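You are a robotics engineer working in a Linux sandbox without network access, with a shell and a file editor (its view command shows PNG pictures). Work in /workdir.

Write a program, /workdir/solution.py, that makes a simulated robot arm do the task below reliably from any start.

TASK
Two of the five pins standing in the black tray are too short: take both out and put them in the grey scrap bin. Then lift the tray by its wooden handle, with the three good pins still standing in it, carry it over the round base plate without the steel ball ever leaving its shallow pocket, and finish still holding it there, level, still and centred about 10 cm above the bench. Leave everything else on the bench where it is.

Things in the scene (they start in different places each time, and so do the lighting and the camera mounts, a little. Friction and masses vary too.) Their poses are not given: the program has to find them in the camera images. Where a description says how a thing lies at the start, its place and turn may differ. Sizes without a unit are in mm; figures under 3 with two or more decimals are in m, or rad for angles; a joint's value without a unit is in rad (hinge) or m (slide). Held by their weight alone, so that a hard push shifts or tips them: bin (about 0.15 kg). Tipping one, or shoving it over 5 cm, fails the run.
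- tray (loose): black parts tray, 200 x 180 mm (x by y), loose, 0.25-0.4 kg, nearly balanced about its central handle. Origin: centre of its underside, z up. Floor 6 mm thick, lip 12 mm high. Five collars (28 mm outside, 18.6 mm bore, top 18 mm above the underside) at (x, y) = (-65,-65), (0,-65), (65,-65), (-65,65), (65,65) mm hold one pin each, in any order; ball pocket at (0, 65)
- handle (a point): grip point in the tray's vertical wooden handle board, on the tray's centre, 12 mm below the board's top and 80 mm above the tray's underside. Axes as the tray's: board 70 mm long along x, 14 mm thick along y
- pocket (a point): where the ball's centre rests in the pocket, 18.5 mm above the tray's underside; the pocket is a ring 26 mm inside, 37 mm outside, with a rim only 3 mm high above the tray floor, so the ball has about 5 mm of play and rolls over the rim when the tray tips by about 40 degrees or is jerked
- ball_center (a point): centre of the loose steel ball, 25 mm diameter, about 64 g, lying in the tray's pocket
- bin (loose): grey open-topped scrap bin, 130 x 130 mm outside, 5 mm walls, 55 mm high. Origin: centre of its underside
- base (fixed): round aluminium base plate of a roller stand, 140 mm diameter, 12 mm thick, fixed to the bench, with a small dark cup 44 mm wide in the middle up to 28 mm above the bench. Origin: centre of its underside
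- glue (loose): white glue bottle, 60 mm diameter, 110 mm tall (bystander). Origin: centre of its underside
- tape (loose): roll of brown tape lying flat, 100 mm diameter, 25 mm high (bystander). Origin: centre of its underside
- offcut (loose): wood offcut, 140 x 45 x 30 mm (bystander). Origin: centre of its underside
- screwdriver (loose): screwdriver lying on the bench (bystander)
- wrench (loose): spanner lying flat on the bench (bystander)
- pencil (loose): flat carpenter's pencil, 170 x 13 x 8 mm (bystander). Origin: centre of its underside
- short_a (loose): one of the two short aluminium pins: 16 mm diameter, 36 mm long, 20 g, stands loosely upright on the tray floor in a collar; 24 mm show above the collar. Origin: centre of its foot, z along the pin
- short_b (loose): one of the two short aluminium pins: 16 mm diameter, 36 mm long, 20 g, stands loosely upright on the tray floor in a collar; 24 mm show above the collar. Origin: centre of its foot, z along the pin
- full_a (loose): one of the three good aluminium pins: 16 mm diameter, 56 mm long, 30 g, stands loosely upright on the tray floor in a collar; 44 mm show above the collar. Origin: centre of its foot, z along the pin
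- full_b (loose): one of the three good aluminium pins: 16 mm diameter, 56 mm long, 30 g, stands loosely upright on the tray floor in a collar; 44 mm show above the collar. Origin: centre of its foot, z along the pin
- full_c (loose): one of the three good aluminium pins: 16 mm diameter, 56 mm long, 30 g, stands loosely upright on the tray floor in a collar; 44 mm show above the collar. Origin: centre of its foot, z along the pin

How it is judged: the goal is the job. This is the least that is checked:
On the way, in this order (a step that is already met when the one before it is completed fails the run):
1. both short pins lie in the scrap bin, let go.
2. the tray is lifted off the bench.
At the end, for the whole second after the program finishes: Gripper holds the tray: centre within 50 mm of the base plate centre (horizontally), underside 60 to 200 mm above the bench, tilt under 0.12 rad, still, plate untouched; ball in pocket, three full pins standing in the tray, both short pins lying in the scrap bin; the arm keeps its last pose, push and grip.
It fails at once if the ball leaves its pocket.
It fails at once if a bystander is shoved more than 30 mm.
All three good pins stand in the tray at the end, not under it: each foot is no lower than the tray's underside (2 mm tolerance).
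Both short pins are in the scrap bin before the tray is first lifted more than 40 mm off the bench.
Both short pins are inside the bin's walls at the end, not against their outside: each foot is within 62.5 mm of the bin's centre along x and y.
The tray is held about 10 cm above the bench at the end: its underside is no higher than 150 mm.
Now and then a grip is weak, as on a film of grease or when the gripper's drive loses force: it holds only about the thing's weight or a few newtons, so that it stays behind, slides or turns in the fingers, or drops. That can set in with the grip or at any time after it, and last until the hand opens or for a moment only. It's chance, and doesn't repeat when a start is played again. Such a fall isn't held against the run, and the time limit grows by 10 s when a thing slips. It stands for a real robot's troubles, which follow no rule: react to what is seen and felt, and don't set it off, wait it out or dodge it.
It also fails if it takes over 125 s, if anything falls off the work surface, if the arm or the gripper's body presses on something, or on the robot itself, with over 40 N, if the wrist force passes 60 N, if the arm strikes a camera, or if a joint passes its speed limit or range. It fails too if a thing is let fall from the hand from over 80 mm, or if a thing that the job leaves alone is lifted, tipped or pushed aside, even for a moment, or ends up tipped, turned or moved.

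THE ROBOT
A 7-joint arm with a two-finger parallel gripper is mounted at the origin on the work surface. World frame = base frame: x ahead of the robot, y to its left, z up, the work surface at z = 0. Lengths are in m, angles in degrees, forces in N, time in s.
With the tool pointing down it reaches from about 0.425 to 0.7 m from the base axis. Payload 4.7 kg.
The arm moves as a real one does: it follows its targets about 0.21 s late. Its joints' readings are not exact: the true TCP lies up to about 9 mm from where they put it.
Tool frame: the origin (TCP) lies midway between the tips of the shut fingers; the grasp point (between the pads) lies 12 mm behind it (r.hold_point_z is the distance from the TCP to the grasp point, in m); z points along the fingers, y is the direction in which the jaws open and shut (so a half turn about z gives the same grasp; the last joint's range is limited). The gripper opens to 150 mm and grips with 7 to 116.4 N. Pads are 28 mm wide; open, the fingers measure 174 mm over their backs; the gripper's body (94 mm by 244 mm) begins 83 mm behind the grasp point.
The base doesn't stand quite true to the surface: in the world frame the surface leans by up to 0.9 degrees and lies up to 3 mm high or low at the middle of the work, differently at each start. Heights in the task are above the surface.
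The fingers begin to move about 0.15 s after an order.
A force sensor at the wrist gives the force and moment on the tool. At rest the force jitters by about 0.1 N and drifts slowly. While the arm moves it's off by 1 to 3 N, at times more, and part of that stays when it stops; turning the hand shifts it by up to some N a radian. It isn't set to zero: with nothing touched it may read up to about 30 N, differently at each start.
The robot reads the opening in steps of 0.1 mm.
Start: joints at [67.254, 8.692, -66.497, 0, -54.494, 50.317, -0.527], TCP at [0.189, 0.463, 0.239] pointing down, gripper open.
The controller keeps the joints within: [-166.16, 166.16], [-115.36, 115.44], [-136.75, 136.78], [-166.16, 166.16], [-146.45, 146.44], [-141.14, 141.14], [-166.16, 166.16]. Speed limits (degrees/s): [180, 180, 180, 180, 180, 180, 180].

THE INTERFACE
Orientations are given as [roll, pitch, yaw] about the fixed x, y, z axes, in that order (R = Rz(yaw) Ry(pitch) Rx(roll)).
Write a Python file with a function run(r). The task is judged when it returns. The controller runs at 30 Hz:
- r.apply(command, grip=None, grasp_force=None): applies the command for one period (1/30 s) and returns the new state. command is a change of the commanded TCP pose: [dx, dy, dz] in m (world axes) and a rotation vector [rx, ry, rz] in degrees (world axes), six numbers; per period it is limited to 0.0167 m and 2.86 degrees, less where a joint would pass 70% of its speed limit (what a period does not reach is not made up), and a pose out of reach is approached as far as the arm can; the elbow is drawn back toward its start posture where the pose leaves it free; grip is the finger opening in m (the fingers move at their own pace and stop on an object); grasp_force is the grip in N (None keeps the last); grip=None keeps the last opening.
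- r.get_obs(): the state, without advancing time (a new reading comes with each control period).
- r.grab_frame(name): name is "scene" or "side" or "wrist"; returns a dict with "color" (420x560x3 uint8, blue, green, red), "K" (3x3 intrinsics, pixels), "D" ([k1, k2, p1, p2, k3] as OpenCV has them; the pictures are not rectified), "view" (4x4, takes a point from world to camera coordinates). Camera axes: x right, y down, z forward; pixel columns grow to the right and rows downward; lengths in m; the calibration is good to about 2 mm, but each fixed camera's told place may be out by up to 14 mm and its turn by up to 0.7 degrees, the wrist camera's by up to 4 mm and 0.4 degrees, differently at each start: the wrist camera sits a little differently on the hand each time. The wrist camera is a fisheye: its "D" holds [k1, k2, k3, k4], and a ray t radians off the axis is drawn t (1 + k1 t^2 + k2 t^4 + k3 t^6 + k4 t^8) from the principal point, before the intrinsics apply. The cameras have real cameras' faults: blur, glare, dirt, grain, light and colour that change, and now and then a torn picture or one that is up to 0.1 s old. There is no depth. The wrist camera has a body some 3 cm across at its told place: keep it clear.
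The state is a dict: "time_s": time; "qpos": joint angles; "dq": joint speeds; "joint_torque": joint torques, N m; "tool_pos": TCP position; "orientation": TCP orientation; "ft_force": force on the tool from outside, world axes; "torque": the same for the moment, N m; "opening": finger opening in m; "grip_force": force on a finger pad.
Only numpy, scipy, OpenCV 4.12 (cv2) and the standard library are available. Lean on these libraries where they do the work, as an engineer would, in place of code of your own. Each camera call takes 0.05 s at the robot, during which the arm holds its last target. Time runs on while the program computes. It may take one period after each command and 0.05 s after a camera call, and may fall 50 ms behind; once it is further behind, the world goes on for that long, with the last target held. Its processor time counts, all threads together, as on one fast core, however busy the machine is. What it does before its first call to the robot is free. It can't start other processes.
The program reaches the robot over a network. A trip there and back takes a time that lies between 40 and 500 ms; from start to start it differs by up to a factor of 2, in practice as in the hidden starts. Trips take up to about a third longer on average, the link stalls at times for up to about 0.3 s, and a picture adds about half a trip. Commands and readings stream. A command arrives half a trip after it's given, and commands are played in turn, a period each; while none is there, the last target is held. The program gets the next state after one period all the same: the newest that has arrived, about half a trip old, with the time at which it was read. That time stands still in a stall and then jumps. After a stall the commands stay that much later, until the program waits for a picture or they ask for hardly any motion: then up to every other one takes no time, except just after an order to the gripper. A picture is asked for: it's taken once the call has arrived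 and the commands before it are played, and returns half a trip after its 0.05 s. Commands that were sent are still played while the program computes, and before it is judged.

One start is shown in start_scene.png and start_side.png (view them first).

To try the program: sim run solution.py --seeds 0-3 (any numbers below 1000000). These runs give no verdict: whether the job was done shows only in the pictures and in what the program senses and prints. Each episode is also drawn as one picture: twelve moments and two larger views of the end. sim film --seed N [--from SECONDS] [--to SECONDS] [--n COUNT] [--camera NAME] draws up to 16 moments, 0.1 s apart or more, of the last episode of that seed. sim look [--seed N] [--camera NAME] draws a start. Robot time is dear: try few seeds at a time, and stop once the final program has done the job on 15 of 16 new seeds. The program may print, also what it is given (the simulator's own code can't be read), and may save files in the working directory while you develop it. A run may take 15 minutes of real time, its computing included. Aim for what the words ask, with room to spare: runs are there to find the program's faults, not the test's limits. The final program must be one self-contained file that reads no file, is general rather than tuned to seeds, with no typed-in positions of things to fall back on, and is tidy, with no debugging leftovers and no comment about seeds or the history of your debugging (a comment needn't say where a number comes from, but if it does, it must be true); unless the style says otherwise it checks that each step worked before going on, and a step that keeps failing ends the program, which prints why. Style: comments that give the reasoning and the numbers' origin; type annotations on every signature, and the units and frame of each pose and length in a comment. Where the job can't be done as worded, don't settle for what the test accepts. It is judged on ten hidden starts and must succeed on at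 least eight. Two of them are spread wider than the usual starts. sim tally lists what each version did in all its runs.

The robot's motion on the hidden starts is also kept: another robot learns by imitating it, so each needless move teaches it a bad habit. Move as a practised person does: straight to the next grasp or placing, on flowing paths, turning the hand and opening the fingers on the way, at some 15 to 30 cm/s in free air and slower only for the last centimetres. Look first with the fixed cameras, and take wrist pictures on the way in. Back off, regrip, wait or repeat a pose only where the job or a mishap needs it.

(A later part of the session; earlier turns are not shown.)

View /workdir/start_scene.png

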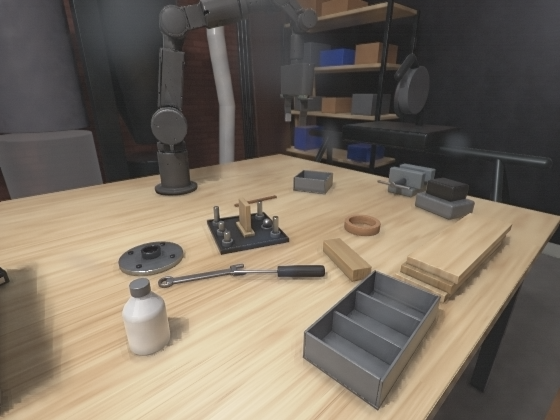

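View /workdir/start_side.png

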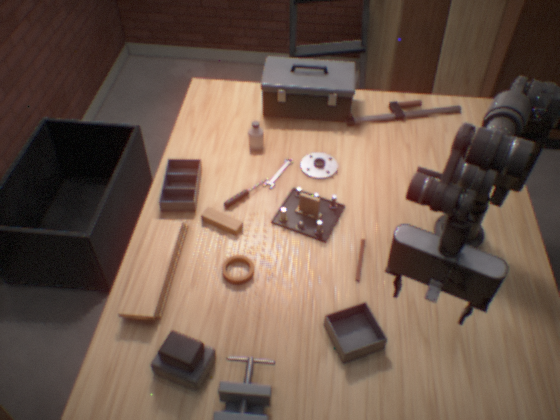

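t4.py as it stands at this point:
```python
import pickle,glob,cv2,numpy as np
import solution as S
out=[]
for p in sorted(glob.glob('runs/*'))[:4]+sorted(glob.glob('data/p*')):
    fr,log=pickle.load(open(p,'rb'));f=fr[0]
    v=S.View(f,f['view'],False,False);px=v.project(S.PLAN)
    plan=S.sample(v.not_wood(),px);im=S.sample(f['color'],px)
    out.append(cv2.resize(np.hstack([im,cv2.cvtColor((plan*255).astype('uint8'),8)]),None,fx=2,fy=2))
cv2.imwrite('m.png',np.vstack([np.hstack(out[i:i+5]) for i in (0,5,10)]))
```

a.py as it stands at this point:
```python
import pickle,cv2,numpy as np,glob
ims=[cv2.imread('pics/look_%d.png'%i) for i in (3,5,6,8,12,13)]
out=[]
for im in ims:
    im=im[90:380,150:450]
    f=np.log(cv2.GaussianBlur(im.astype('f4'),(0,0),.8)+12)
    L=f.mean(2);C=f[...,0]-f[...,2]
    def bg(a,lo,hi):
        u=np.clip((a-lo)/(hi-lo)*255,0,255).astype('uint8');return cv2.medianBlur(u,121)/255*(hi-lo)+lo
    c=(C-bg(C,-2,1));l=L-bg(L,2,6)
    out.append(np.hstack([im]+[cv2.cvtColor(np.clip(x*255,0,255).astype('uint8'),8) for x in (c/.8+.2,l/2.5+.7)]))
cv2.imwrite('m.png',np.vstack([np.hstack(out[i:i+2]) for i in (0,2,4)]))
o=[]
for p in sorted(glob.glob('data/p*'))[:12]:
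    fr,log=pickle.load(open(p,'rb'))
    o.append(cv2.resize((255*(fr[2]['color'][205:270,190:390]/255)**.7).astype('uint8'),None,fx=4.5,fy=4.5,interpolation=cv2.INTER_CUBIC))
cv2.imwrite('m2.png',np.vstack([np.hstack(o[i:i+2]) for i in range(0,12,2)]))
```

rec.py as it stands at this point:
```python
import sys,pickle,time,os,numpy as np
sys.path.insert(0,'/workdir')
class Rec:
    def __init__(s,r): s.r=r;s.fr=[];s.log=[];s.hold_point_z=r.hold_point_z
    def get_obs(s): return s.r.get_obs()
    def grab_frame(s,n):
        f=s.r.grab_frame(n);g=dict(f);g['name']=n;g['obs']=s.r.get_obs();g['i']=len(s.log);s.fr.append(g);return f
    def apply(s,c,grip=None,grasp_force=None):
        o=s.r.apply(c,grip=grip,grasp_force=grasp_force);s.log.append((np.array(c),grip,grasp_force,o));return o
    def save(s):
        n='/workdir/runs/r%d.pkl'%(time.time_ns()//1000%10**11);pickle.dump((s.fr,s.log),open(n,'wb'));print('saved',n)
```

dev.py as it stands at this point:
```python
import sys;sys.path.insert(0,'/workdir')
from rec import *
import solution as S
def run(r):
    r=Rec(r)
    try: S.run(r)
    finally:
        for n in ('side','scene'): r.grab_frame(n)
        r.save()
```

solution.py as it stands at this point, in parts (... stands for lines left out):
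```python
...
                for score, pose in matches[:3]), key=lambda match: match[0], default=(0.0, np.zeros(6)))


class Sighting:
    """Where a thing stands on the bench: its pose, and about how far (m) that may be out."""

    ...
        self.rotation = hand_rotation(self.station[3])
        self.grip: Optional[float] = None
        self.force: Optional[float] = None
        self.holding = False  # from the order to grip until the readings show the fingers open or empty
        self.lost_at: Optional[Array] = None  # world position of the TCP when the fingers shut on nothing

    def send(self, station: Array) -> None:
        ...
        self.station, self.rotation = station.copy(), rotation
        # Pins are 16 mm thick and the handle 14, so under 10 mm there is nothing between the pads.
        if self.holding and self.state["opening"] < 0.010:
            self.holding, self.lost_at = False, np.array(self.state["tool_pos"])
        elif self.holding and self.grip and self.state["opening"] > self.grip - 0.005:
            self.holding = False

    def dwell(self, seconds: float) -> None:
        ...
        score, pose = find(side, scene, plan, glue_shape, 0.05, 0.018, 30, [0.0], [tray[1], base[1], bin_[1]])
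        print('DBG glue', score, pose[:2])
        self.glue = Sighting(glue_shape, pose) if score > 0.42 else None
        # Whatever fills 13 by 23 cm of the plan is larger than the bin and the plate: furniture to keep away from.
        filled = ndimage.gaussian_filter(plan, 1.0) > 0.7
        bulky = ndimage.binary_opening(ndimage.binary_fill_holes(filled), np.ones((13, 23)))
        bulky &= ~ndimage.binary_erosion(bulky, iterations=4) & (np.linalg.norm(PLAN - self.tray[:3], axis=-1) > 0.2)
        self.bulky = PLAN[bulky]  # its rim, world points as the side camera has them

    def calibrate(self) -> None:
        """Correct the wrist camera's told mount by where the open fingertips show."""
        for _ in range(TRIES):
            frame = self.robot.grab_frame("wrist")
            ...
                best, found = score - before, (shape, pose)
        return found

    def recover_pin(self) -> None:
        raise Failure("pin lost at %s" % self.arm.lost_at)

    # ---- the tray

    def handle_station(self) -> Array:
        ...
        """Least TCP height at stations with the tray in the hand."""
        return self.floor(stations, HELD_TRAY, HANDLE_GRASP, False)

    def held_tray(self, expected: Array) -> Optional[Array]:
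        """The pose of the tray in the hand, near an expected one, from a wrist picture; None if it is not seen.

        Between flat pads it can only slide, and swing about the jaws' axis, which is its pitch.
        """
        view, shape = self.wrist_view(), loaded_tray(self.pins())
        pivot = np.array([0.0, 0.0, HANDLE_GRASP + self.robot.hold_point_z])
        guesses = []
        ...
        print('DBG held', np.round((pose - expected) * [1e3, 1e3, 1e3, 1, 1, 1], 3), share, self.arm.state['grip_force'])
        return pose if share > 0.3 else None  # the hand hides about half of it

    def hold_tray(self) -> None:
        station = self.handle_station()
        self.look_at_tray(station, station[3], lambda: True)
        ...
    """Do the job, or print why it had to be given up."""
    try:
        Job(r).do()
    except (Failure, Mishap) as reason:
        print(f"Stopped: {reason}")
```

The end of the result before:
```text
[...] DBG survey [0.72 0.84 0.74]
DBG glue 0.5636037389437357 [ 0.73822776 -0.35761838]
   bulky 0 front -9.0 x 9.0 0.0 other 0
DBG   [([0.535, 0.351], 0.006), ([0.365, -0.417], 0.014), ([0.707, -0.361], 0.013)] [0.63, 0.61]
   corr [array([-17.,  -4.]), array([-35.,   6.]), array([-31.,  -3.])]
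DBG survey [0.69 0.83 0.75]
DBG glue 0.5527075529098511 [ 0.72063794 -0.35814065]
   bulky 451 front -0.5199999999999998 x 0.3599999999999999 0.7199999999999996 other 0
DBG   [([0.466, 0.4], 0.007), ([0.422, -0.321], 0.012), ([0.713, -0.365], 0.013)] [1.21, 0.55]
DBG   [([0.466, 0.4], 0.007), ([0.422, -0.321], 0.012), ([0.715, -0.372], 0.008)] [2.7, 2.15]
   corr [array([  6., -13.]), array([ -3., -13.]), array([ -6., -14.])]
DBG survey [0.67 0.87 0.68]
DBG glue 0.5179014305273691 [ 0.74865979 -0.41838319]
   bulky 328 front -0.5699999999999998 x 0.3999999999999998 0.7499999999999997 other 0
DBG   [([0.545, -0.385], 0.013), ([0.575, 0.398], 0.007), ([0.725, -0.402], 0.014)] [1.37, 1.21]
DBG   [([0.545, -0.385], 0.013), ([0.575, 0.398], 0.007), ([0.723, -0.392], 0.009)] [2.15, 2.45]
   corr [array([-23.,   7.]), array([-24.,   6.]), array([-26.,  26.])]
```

```bash
cd /workdir; cat > t4.py <<'E'
import pickle,glob,cv2,numpy as np
import solution as S
from scipy import ndimage
out=[]
for p in sorted(glob.glob('runs/*'))[:4]+sorted(glob.glob('data/p*')):
    fr,log=pickle.load(open(p,'rb'));f=fr[0]
    v=S.View(f,f['view'],False,False);px=v.project(S.PLAN)
    L=S.sample(v.light,px);B=S.sample(v.blueness,px)
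    d=np.percentile(L,70,axis=1,keepdims=True)-L
    b=B-np.percentile(B,30,axis=1,keepdims=True)
    m=ndimage.grey_opening(ndimage.grey_closing(d+b,5),(9,23))
    print(np.round(m[14:34:2,45],2))
    im=S.sample(f['color'],px);im[(m>.7)&~ndimage.binary_erosion(m>.7)]=(0,0,255)
    out.append(cv2.resize(np.hstack([im,cv2.cvtColor(np.clip(m*150,0,255).astype('uint8'),8)]),None,fx=2,fy=2,interpolation=0))
cv2.imwrite('m.png',np.vstack([np.hstack(out[i:i+6]) for i in (0,6,12)]))
E
python t4.py
```

View /workdir/m.png

```text
[1.03 1.03 1.03 1.03 1.03 0.9  0.23 0.08 0.07 0.07]
[0.98 0.98 0.98 0.98 0.91 0.38 0.12 0.08 0.07 0.07]
[0.98 0.98 0.97 0.94 0.78 0.56 0.47 0.16 0.11 0.11]
[0.93 0.95 0.95 0.95 0.95 0.91 0.33 0.14 0.1  0.09]
[0.99 0.99 0.99 0.99 0.96 0.96 0.81 0.26 0.09 0.05]
[0.91 0.91 0.91 0.91 0.88 0.78 0.31 0.17 0.17 0.17]
[0.78 0.78 0.78 0.78 0.78 0.78 0.34 0.08 0.07 0.07]
[0.99 0.99 0.99 0.99 0.99 0.99 0.66 0.17 0.07 0.05]
[1.06 1.06 1.06 0.95 0.68 0.5  0.28 0.12 0.05 0.05]
[0.89 0.9  0.9  0.9  0.9  0.5  0.12 0.08 0.08 0.08]
[0.9  0.9  0.9  0.9  0.9  0.9  0.88 0.34 0.1  0.04]
[0.98 0.97 0.97 0.92 0.89 0.46 0.11 0.07 0.05 0.05]
[0.99 0.99 0.99 0.99 0.96 0.96 0.96 0.85 0.27 0.11]
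[1.16 1.12 1.12 1.09 1.07 0.74 0.63 0.59 0.54 0.45]
[0.98 0.98 0.98 0.98 0.97 0.5  0.19 0.09 0.05 0.04]
[0.75 0.75 0.75 0.75 0.75 0.56 0.23 0.07 0.04 0.03]
[1.09 1.09 1.09 1.09 1.09 1.09 0.85 0.57 0.38 0.06]
[1.14 1.14 1.14 1.13 0.89 0.67 0.53 0.45 0.2  0.05]
```

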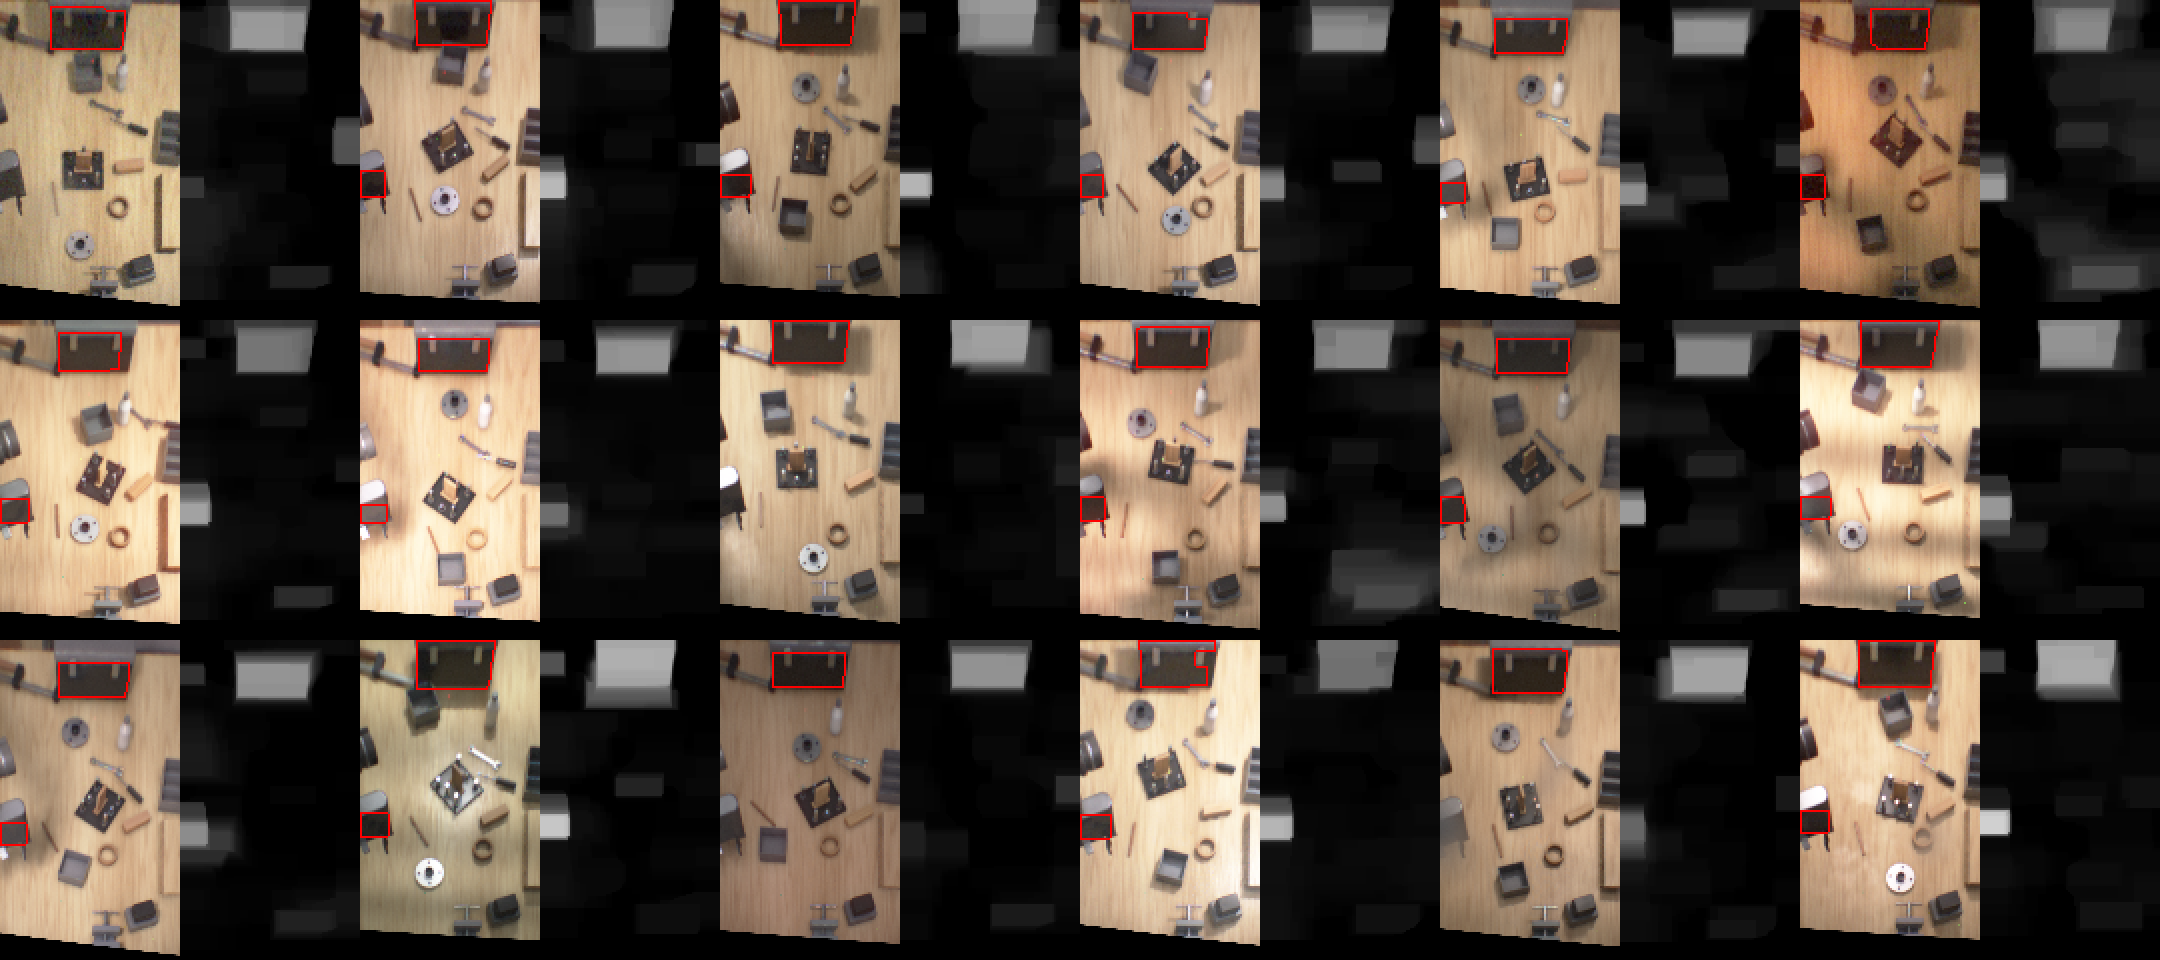

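```bash
cd /workdir; cat > ed.py <<'E'
s=open('solution.py').read()
def rep(a,b):
    global s
    assert s.count(a)==1,(s.count(a),a)
    s=s.replace(a,b)
def between(a,b,new):
    global s
    i=s.index(a);j=s.index(b,i);s=s[:i]+new+s[j:]
def save(): open('solution.py','w').write(s)
E
python - <<'E'
from ed import *
between("        # Whatever fills 13","\n    def calibrate","        self.bulky = bulky_rim(side)\n")
rep('''class Sighting:''','''def bulky_rim(side: View) -> Array:
    """World points along the rim of furniture on the bench, such as the toolbox, as the side camera has them."""
    pixels = side.project(PLAN)
    light, blueness = sample(side.light, pixels), sample(side.blueness, pixels)
    # Darker and greyer than the bare wood, which takes up most of each row of the plan.
    unlike = (np.percentile(light, 70, axis=1, keepdims=True) - light
              + blueness - np.percentile(blueness, 30, axis=1, keepdims=True))
    # None of the job's things fills 27 cm across; the closing first wipes out latches and glints.
    unlike = ndimage.grey_opening(ndimage.grey_closing(unlike, 5), (9, 27), mode="constant")
    bulky = unlike > max(0.4, 0.7 * unlike.max())  # shadows reach about half the contrast of the thing
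    return PLAN[ndimage.binary_dilation(bulky) & ~ndimage.binary_erosion(bulky, iterations=3)]


class Sighting:''')
between("    def recover_pin","    # ---- the tray",'''    def look_around(self, place: Array, avoid: list[Array]) -> View:
        """A wrist picture of the bench around a world point, from somewhere not yet in `avoid`."""
        stations = self.lookouts(place)
        around = np.vstack([circle([*place[:2], self.bench], radius, 12)[0] for radius in (0.03, 0.08)])
        cost = self.detour(stations, place, None) + 2.0 * (1 - self.visible(stations, around).mean(axis=1))
        for station in avoid:
            cost += np.linalg.norm(stations[:, :2] - station[:2], axis=1) < 0.12
        avoid.append(stations[np.argmin(cost)])
        self.move(avoid[-1])
        return self.wrist_view()

    def stray_grasp(self, view: View, shape: Shape, pose: Array) -> tuple[Array, float]:
        """The station and opening for a loose pin with the barest ground under the fingers and room for the body."""
        if shape is lying_pin:  # by its flanks or by its ends, the fingertips 4 mm above the ground
            options = [(pose[5] + k * np.pi / 2, SHORT_LENGTH if k % 2 else 2 * PIN_RADIUS) for k in range(-6, 7)]
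            height = pose[2] - 0.004
        else:
            options = [(self.arm.station[3] + turn, 2 * PIN_RADIUS) for turn in span(np.pi / 2, np.pi / 6)]
            height = pose[2]
        obstacles = np.vstack([self.obstacles(True), np.c_[self.bulky[:, :2], np.tile([CELL, BULKY_HEIGHT], (len(self.bulky), 1))]])
        tall = obstacles[self.bench + obstacles[:, 3] > height + BODY_RISE + 0.006]
        busy = np.linalg.norm(view.direction, axis=2)
        choices = []
        for (heading, width), offset in itertools.product(options, (0.0, -0.007, 0.007)):
            placing = pose_matrix(np.r_[pose[:2], height - 0.004, 0, 0, heading])
            station = np.r_[transform(placing, np.array([offset, 0, 0.004])), heading]
            reach = width / 2 + np.linspace(0.006, 0.021, 6)  # an open finger stands 9 to 21 mm off the pin
            ground = grid(offset + span(0.015, 0.003), np.r_[-reach, reach], [0.0])
            cost = float(sample(busy, view.project(transform(placing, ground))[None]).mean())
            cost += 0.03 * abs(heading - self.arm.station[3]) + 3 * abs(offset) + 2 * (width - 2 * PIN_RADIUS)
            cost += 10 * (not wrist_allows(station)) + 10 * (gaps(station[None], BODY, tall) < tall[:, 2] + 0.005).any()
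            choices.append((cost, station, width + 0.018))
        cost, station, opening = min(choices, key=lambda choice: choice[0])
        print('DBG stray', cost, station, opening)
        if cost > 10 or np.hypot(*station[:2]) > 0.78:
            raise Failure("the fallen pin lies where the hand cannot get at it")
        return station, opening

    def recover_pin(self) -> None:
        """Grip the pin that slipped again: in its collar if it stayed behind, or else where it came to rest."""
        place, slot = self.arm.lost_at, self.taken[-1]
        self.arm.grip = OPENING
        if np.linalg.norm(place[:2] - self.short_top(slot)[:2]) < 0.06:
            view = self.look_at_tray(self.short_top(slot), None, lambda: True)
            top = view.eye + (self.short_top(slot) - view.eye) / RANGE_SCALE
            score = view.disc_scores(top, grid(span(0.006, 0.001), span(0.006, 0.001), [0.0])).max()  # it may lean
            print('DBG slot', score)
            if score > 0.42 and self.spot_pin(view, place, 0.1) is None:
                return self.grip_pin(slot)
        tried: list[Array] = []
        last: Optional[Array] = None
        for _ in range(2 * TRIES):
            view = self.look_around(place, tried) if last is None else self.wrist_view()
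            found = self.spot_pin(view, place, 0.24 if last is None else 0.12)
            if found is None:
                if len(tried) == 3:
                    break
                last = None
                continue
            shape, pose = found
            if last is not None and np.linalg.norm(pose[:2] - last[:2]) < 0.002:  # two pictures agree: it lies still
                station, self.arm.grip = self.stray_grasp(view, shape, pose)
                self.move(station)
                return self.arm.close(PIN_FORCE)
            place, last = pose[:3], pose
            if np.linalg.norm(place[:2] - view.eye[:2]) > 0.2:  # too slanting a view to grasp by
                tried, last = [], None
        if np.linalg.norm(place[:2] - self.bin.pose[:2]) > 2 * BIN_HALF:
            raise Failure("a pin fell and cannot be found")
        print("A pin fell by the bin and is nowhere outside it, so it is taken to be inside.")
        self.arm.lost_at = None

''')
between("    def hold_tray","def run(r",'''    def grip_tray(self) -> None:
        """Look at the tray on the way and grip its handle."""
        station = self.handle_station()
        self.look_at_tray(station, station[3], lambda: True)
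        self.move(self.handle_station())
        self.arm.close(TRAY_FORCE)

    def hold_tray(self) -> None:
        """Carry the gripped tray over the base plate and see that it hangs level, high enough and firm."""
        start = self.arm.station
        goal = np.r_[self.base.pose[:2], self.bench + HOLD_HEIGHT + HANDLE_GRASP, start[3]]
        goal, _ = self.make_room(goal, HELD_TRAY, self.base, 0.03)
        goal[2] = max(goal[2], self.carry_floor(goal[None])[0])  # higher only where the glue is in the way
        self.arm.follow(route(start, goal, self.carry_floor, GENTLE))
        wanted = np.r_[goal[:2], goal[2] - HANDLE_GRASP, 0, 0, self.tray[5] + goal[3] - start[3]]
        jaw_axis = np.array([-np.sin(wanted[5]), np.cos(wanted[5]), 0.0])
        for check in range(2):
            pose = self.held_tray(wanted)
            drop, swing = wanted[2] - pose[2], pose[4]
            firm = self.arm.state["grip_force"] > TRAY_FORCE / 2
            # Half the tilt that is allowed, and twice the picture's error in height.
            if firm and drop < 0.006 and abs(swing) < 0.06:
                return
            print(f"The tray slid {1000 * drop:.0f} mm and swung {swing:.2f} rad; grip {self.arm.state['grip_force']:.0f} N.")
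            if check or not firm or drop > 0.016:  # still slipping, or with under half of the pads on the board
                break
            self.arm.follow(route(goal, goal + [0, 0, drop, 0], self.carry_floor, Pace(0.02, 0.02, 1.0, 0.6)),
                            lean=-swing * jaw_axis)
        # The one place known to be clear is where the tray stood.
        sunk = self.arm.station[2] - HANDLE_GRASP - pose[2]
        self.arm.follow(route(self.arm.station, start + [0, 0, sunk, 0], lambda at: self.carry_floor(at) + sunk, GENTLE))
        self.arm.open()
        raise Mishap("the grip on the tray did not hold, so it was set down")

    # ---- the whole job

    def pin_astray(self) -> bool:
        """Whether a pin was lost, and not so far inside the bin that it must have fallen in."""
        return self.arm.lost_at is not None and not self.over_bin(self.arm.lost_at, 0.03)

    def do(self) -> None:
        """Take the next step that is due, until the tray is held or mishaps keep coming.

        A release is confirmed on the way to the next look, so a pin that fell just short of the bin
        breaks off that move and is fetched first.
        """
        tray_gripped = False
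        for _ in range(2 * TRIES):
            try:
                if tray_gripped:
                    self.abandon_tray()
                elif self.arm.holding and not self.arm.grip:
                    self.bin_pin()
                elif self.pin_astray():
                    self.recover_pin()
                    if self.arm.holding:
                        self.bin_pin()
                self.arm.grip = max(self.arm.grip or 0.0, OPENING) if self.arm.holding else OPENING
                while len(self.taken) < 2:
                    self.pick_pin()
                    self.bin_pin()
                self.grip_tray()
                tray_gripped = True
                return self.hold_tray()
            except Mishap as mishap:
                print(f"At {self.arm.state['time_s']:.1f} s {mishap}.")
        raise Failure("too many mishaps")


''')
rep('''    # ---- the whole job
''','''    def abandon_tray(self) -> None:
        """After a mishap with the tray: expect it below where it left the fingers."""
        if self.arm.grip == 0.0 and self.arm.holding:
            raise Failure("the tray ran into something")
        if self.arm.grip == 0.0:
            self.tray[:2] = self.arm.lost_at[:2]
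            self.tray[5] += self.lost_heading - self.grip_heading
        self.arm.lost_at = None

    # ---- the whole job
''')
rep('''            self.tray[:2] = self.arm.lost_at[:2]
            self.tray[5] += self.lost_heading - self.grip_heading
''','''            # The jaws close along the tray's y, so its yaw is the heading give or take half turns.
            turn = (self.arm.lost_at[3] - self.tray[5] + np.pi / 2) % np.pi - np.pi / 2
            self.tray = np.r_[self.arm.lost_at[:2], self.bench, 0, 0, self.tray[5] + turn]
''')
rep("# world position of the TCP when the fingers shut on nothing","# the station as read when the fingers shut on nothing")
rep('''            self.holding, self.lost_at = False, np.array(self.state["tool_pos"])''','''            self.holding = False
            self.lost_at = np.r_[self.state["tool_pos"], np.radians(self.state["orientation"][2]) + np.pi]''')
rep("def held_tray(self, expected: Array) -> Optional[Array]:","def held_tray(self, expected: Array) -> Array:")
rep("from a wrist picture; None if it is not seen.","from a wrist picture.")
between("        view, shape = self.wrist_view(), loaded_tray","    def grip_tray",'''        shape, pivot = loaded_tray(self.pins()), np.array([0.0, 0.0, HANDLE_GRASP + self.robot.hold_point_z])
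        guesses = []
        for drop, swing in grid([0.0, 0.007, 0.014, 0.021], span(0.24, 0.06)):
            guess = expected + [0, 0, 0, 0, swing, 0]
            guess[:3] += transform(pose_matrix(expected), pivot) - transform(pose_matrix(guess), pivot) - [0, 0, drop]
            guesses.append(guess)
        for _ in range(TRIES):
            view = self.wrist_view()
            _, pose = max((view.search(shape, guess, 0.006, 0.0015) for guess in guesses), key=lambda match: match[0])
            pose, share = view.fit(shape, pose, expected, [0.01, 0.01, 0.015, 0.005, 0.1, 0.01])
            pose[:3] = view.eye + RANGE_SCALE * (pose[:3] - view.eye)
            self.arm.follow(self.arm.station[None])  # a fresh reading, in case the tray has gone meanwhile
            print('DBG held', np.round((pose - expected) * [1e3, 1e3, 1e3, 1, 1, 1], 3), share, self.arm.state['grip_force'])
            if share > 0.25:  # the hand hides about half of it
                return pose
        raise Failure("the wrist camera cannot make out the tray in the hand")

''')
rep("except (Failure, Mishap) as reason","except Failure as reason")
save()
E
cat > dev.py <<'E'
import sys;sys.path.insert(0,'/workdir')
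from rec import *
import solution as S
def run(r):
    r=Rec(r)
    try: S.run(r)
    finally:
        w=[(round(o['time_s'],1),round(o['grip_force'],1)) for i,(c,g,f,o) in enumerate(r.log) if g==0 and .012<o['opening']<.017 and o['grip_force']<.6*f and all(x[3]['opening']<.017 for x in r.log[i-4:i])]
        print('weak',w[::8])
        r.save()
E
sim run dev.py --seeds 21,23,24,25,26,27,28,29 | grep -v -e "DBG cal" -e "DBG  " -e drawn
```

```text
seed 21: ran (25.4 s, 0.38 s of it while the program computed)
  peaks (forces smoothed over 0.04 s; joint_speed as a share of its limit): {'wrist_N': 6.84, 'joint_speed': 0.38}
  printed:
    DBG survey [0.71 0.78 0.55]
    DBG glue 0.5684238274892172 [ 0.69596176 -0.37450473]
    DBG tray [519.3  41.6  -5.5] [-0.9  1.5 -0.6] 0.95 (4, (0, 2)) 3.3583
    DBG room [0.    0.01  0.    0.262] 0.02406116199849276
    DBG tray [517.8  46.5  -7.4] [-0.7  1.6 -0.5] 0.92 (4, (0, 2)) 10.85
    DBG room [0.   0.   0.   0.35] 0.02851553206051698
    DBG tray [517.1  45.3  -6.9] [-0.8  1.7 -1.2] 0.79 (4, (0, 2)) 17.7667
    DBG room [0. 0. 0. 0.] inf
    DBG held [-3.283 -0.58   0.376 -0.004  0.042  0.006] 0.39285714285714285 69.91611242294312
    weak []
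    saved /workdir/runs/r15390349315.pkl
seed 23: ran (25.61 s, 0.3 s of it while the program computed)
  peaks (forces smoothed over 0.04 s; joint_speed as a share of its limit): {'wrist_N': 8.04, 'joint_speed': 0.58}
  printed:
    DBG survey [0.81 0.87 0.74]
    DBG glue 0.5704277952512106 [ 0.71059565 -0.36194119]
    DBG tray [521.2 -61.7  -5.5] [  1.1  -0.7 149.5] 0.95 (1, (0, 4)) 3.425
    DBG room [0.    0.    0.    0.875] 0.026154642109913986
    DBG tray [522.5 -58.   -6. ] [  0.7  -0.3 149.4] 0.91 (1, (0, 4)) 10.2583
    DBG room [0.    0.    0.    0.088] 0.028076297483241665
    DBG tray [522.1 -56.8  -6.8] [  0.7  -0.5 149.5] 0.98 (1, (0, 4)) 17.0917
    DBG room [0. 0. 0. 0.] inf
    DBG held [-1.683e+00 -3.418e+00 -7.839e+00  7.000e-03  9.000e-03 -2.000e-03] 0.3392857142857143 69.85588431358337
    The tray slid 8 mm and swung 0.01 rad; grip 70 N.
    DBG held [-1.68  -1.398 -0.461  0.007  0.002 -0.   ] 0.35714285714285715 69.85633134841919
    weak []
    saved /workdir/runs/r15392997567.pkl
seed 24: ran (23.71 s, 0.29 s of it while the program computed)
  peaks (forces smoothed over 0.04 s; joint_speed as a share of its limit): {'wrist_N': 7.44, 'joint_speed': 0.26}
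  printed:
    DBG survey [0.7  0.78 0.74]
    DBG glue 0.7057570616404215 [ 0.66578528 -0.37265634]
    DBG tray [574.1  -0.7  -9. ] [ 0.4  0.2 14.4] 0.95 (1, (0, 5)) 3.2417
    DBG room [0. 0. 0. 0.] inf
    DBG tray [574.   -1.2  -9.6] [ 0.5  0.3 14.5] 0.97 (1, (0, 5)) 9.3083
    DBG room [0. 0. 0. 0.] inf
    DBG tray [573.4  -2.3  -9.3] [ 0.3  0.3 14.4] 0.99 (1, (0, 5)) 16.475
    DBG room [0. 0. 0. 0.] inf
    DBG held [-1.233 -3.509  3.573  0.004 -0.008 -0.   ] 0.38392857142857145 69.8539388179779
    weak []
    saved /workdir/runs/r15392181845.pkl
seed 25: ran (24.35 s, 0.32 s of it while the program computed)
  peaks (forces smoothed over 0.04 s; joint_speed as a share of its limit): {'wrist_N': 7.7, 'joint_speed': 0.36}
  printed:
    DBG survey [0.71 0.84 0.68]
    DBG glue 0.5241813361644745 [ 0.70645087 -0.34345782]
    DBG tray [604.  -51.9  -8. ] [ 1.4 -0.2 91.7] 0.69 (4, (2, 5)) 3.4583
    DBG room [0.    0.    0.    1.138] 0.02946489213203684
    DBG tray [604.1 -47.1  -7.8] [ 1.9 -0.3 91.8] 0.92 (4, (2, 3)) 10.7333
    DBG room [0. 0. 0. 0.] 0.04091470614433317
    DBG tray [603.  -47.9  -7.4] [ 2.1 -0.  91.3] 0.92 (4, (2, 3)) 16.775
    DBG room [0. 0. 0. 0.] inf
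    DBG held [-4.431e+00 -1.544e+00 -1.695e+00  3.000e-03  1.300e-02 -1.000e-03] 0.375 69.39164400100708
    weak []
    saved /workdir/runs/r15393008808.pkl
seed 26: ran (25.43 s, 0.27 s of it while the program computed)
  peaks (forces smoothed over 0.04 s; joint_speed as a share of its limit): {'wrist_N': 7.03, 'joint_speed': 0.37}
  printed:
    DBG survey [0.72 0.72 0.72]
    DBG glue 0.5232370495796204 [ 0.68231703 -0.31260418]
    DBG tray [573.6   2.  -11.8] [ 0.4  1.  35.3] 0.98 (1, (2, 4)) 3.9833
    DBG room [0. 0. 0. 0.] inf
    DBG tray [573.2   1.9 -11.4] [ 0.2  1.  35.6] 0.97 (1, (2, 4)) 9.8667
    DBG room [0. 0. 0. 0.] inf
    DBG tray [572.9   1.2 -11.5] [ 0.2  0.9 35. ] 0.97 (1, (2, 4)) 16.9667
    DBG room [ 0.     0.     0.    -0.438] 0.030522644443334815
    DBG held [-0.611  1.159  0.124 -0.004  0.03  -0.002] 0.375 69.98044967651367
    weak []
    saved /workdir/runs/r15425085516.pkl
seed 27: ran (25.16 s, 0.34 s of it while the program computed)
  peaks (forces smoothed over 0.04 s; joint_speed as a share of its limit): {'wrist_N': 7.67, 'joint_speed': 0.21}
  printed:
    DBG survey [0.69 0.82 0.68]
    DBG glue 0.511198620001475 [ 0.69928125 -0.36748643]
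    DBG tray [610.9  -7.8  -6.2] [ 0.4  0.8 30.1] 0.76 (4, (2, 5)) 3.9833
    DBG room [0. 0. 0. 0.] inf
    DBG tray [612.   -2.9  -7.5] [ 0.4 -0.  30.6] 0.96 (4, (2, 5)) 10.9167
    DBG room [0. 0. 0. 0.] inf
    DBG tray [611.9  -2.1  -8.4] [ 0.8 -0.1 30.6] 0.98 (4, (2, 5)) 17.4
    DBG room [0. 0. 0. 0.] inf
    DBG held [ 4.470e-01 -3.990e-01  1.438e+00 -1.000e-03 -5.000e-03  1.000e-03] 0.2857142857142857 69.9179220199585
    weak []
    saved /workdir/runs/r15427159014.pkl
seed 28: ran (25.65 s, 0.28 s of it while the program computed)
  peaks (forces smoothed over 0.04 s; joint_speed as a share of its limit): {'wrist_N': 7.22, 'joint_speed': 0.2}
  printed:
    DBG survey [0.69 0.85 0.73]
    DBG glue 0.5353093942006429 [ 0.6667781  -0.30842636]
    DBG tray [604.9 125.2  -6.3] [ 0.2  0.3 51. ] 0.85 (1, (2, 4)) 3.2917
    DBG room [0. 0. 0. 0.] inf
    DBG tray [603.8 130.   -6.3] [ 0.5  0.1 51.6] 0.97 (1, (2, 4)) 10.425
    DBG room [0. 0. 0. 0.] inf
    DBG tray [603.3 128.4  -5. ] [ 0.6  0.  51.5] 0.93 (1, (2, 4)) 17.9167
    DBG room [0. 0. 0. 0.] inf
    DBG held [-0.062  0.691 -0.673 -0.006  0.     0.004] 0.375 69.98893618583679
    weak []
    saved /workdir/runs/r15427501276.pkl
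seed 29: ran (28.82 s, 0.36 s of it while the program computed)
  peaks (forces smoothed over 0.04 s; joint_speed as a share of its limit): {'wrist_N': 7.05, 'joint_speed': 0.24}
  printed:
    DBG survey [0.79 0.78 0.71]
    DBG glue 0.6834334333737692 [ 0.71030623 -0.31765223]
    DBG tray [537.6 103.1  -9. ] [-0.4  1.4 38.4] 0.95 (4, (0, 3)) 3.225
    DBG room [0. 0. 0. 0.] inf
    DBG tray [537.1 108.5  -9.5] [-0.2  1.2 38.6] 0.88 (4, (0, 3)) 10.025
    DBG room [0. 0. 0. 0.] inf
    DBG tray [536.7 107.6  -9.6] [-0.2  1.2 38.5] 0.86 (4, (0, 3)) 16.3167
    DBG room [0. 0. 0. 0.] inf
    At 20.1 s the load slipped out of the fingers.
    DBG tray [535.9 103.4  -9.8] [-0.4  1.7 38.2] 0.93 (4, (0, 3)) 21.25
    DBG room [0. 0. 0. 0.] inf
    DBG held [ 0.255 -0.303  0.005 -0.004  0.028  0.004] 0.48214285714285715 69.96232151985168
    weak [(19.3, 16.6), (19.6, 8.2), (19.9, 2.0)]
    saved /workdir/runs/r15440556772.pkl
8 run
```

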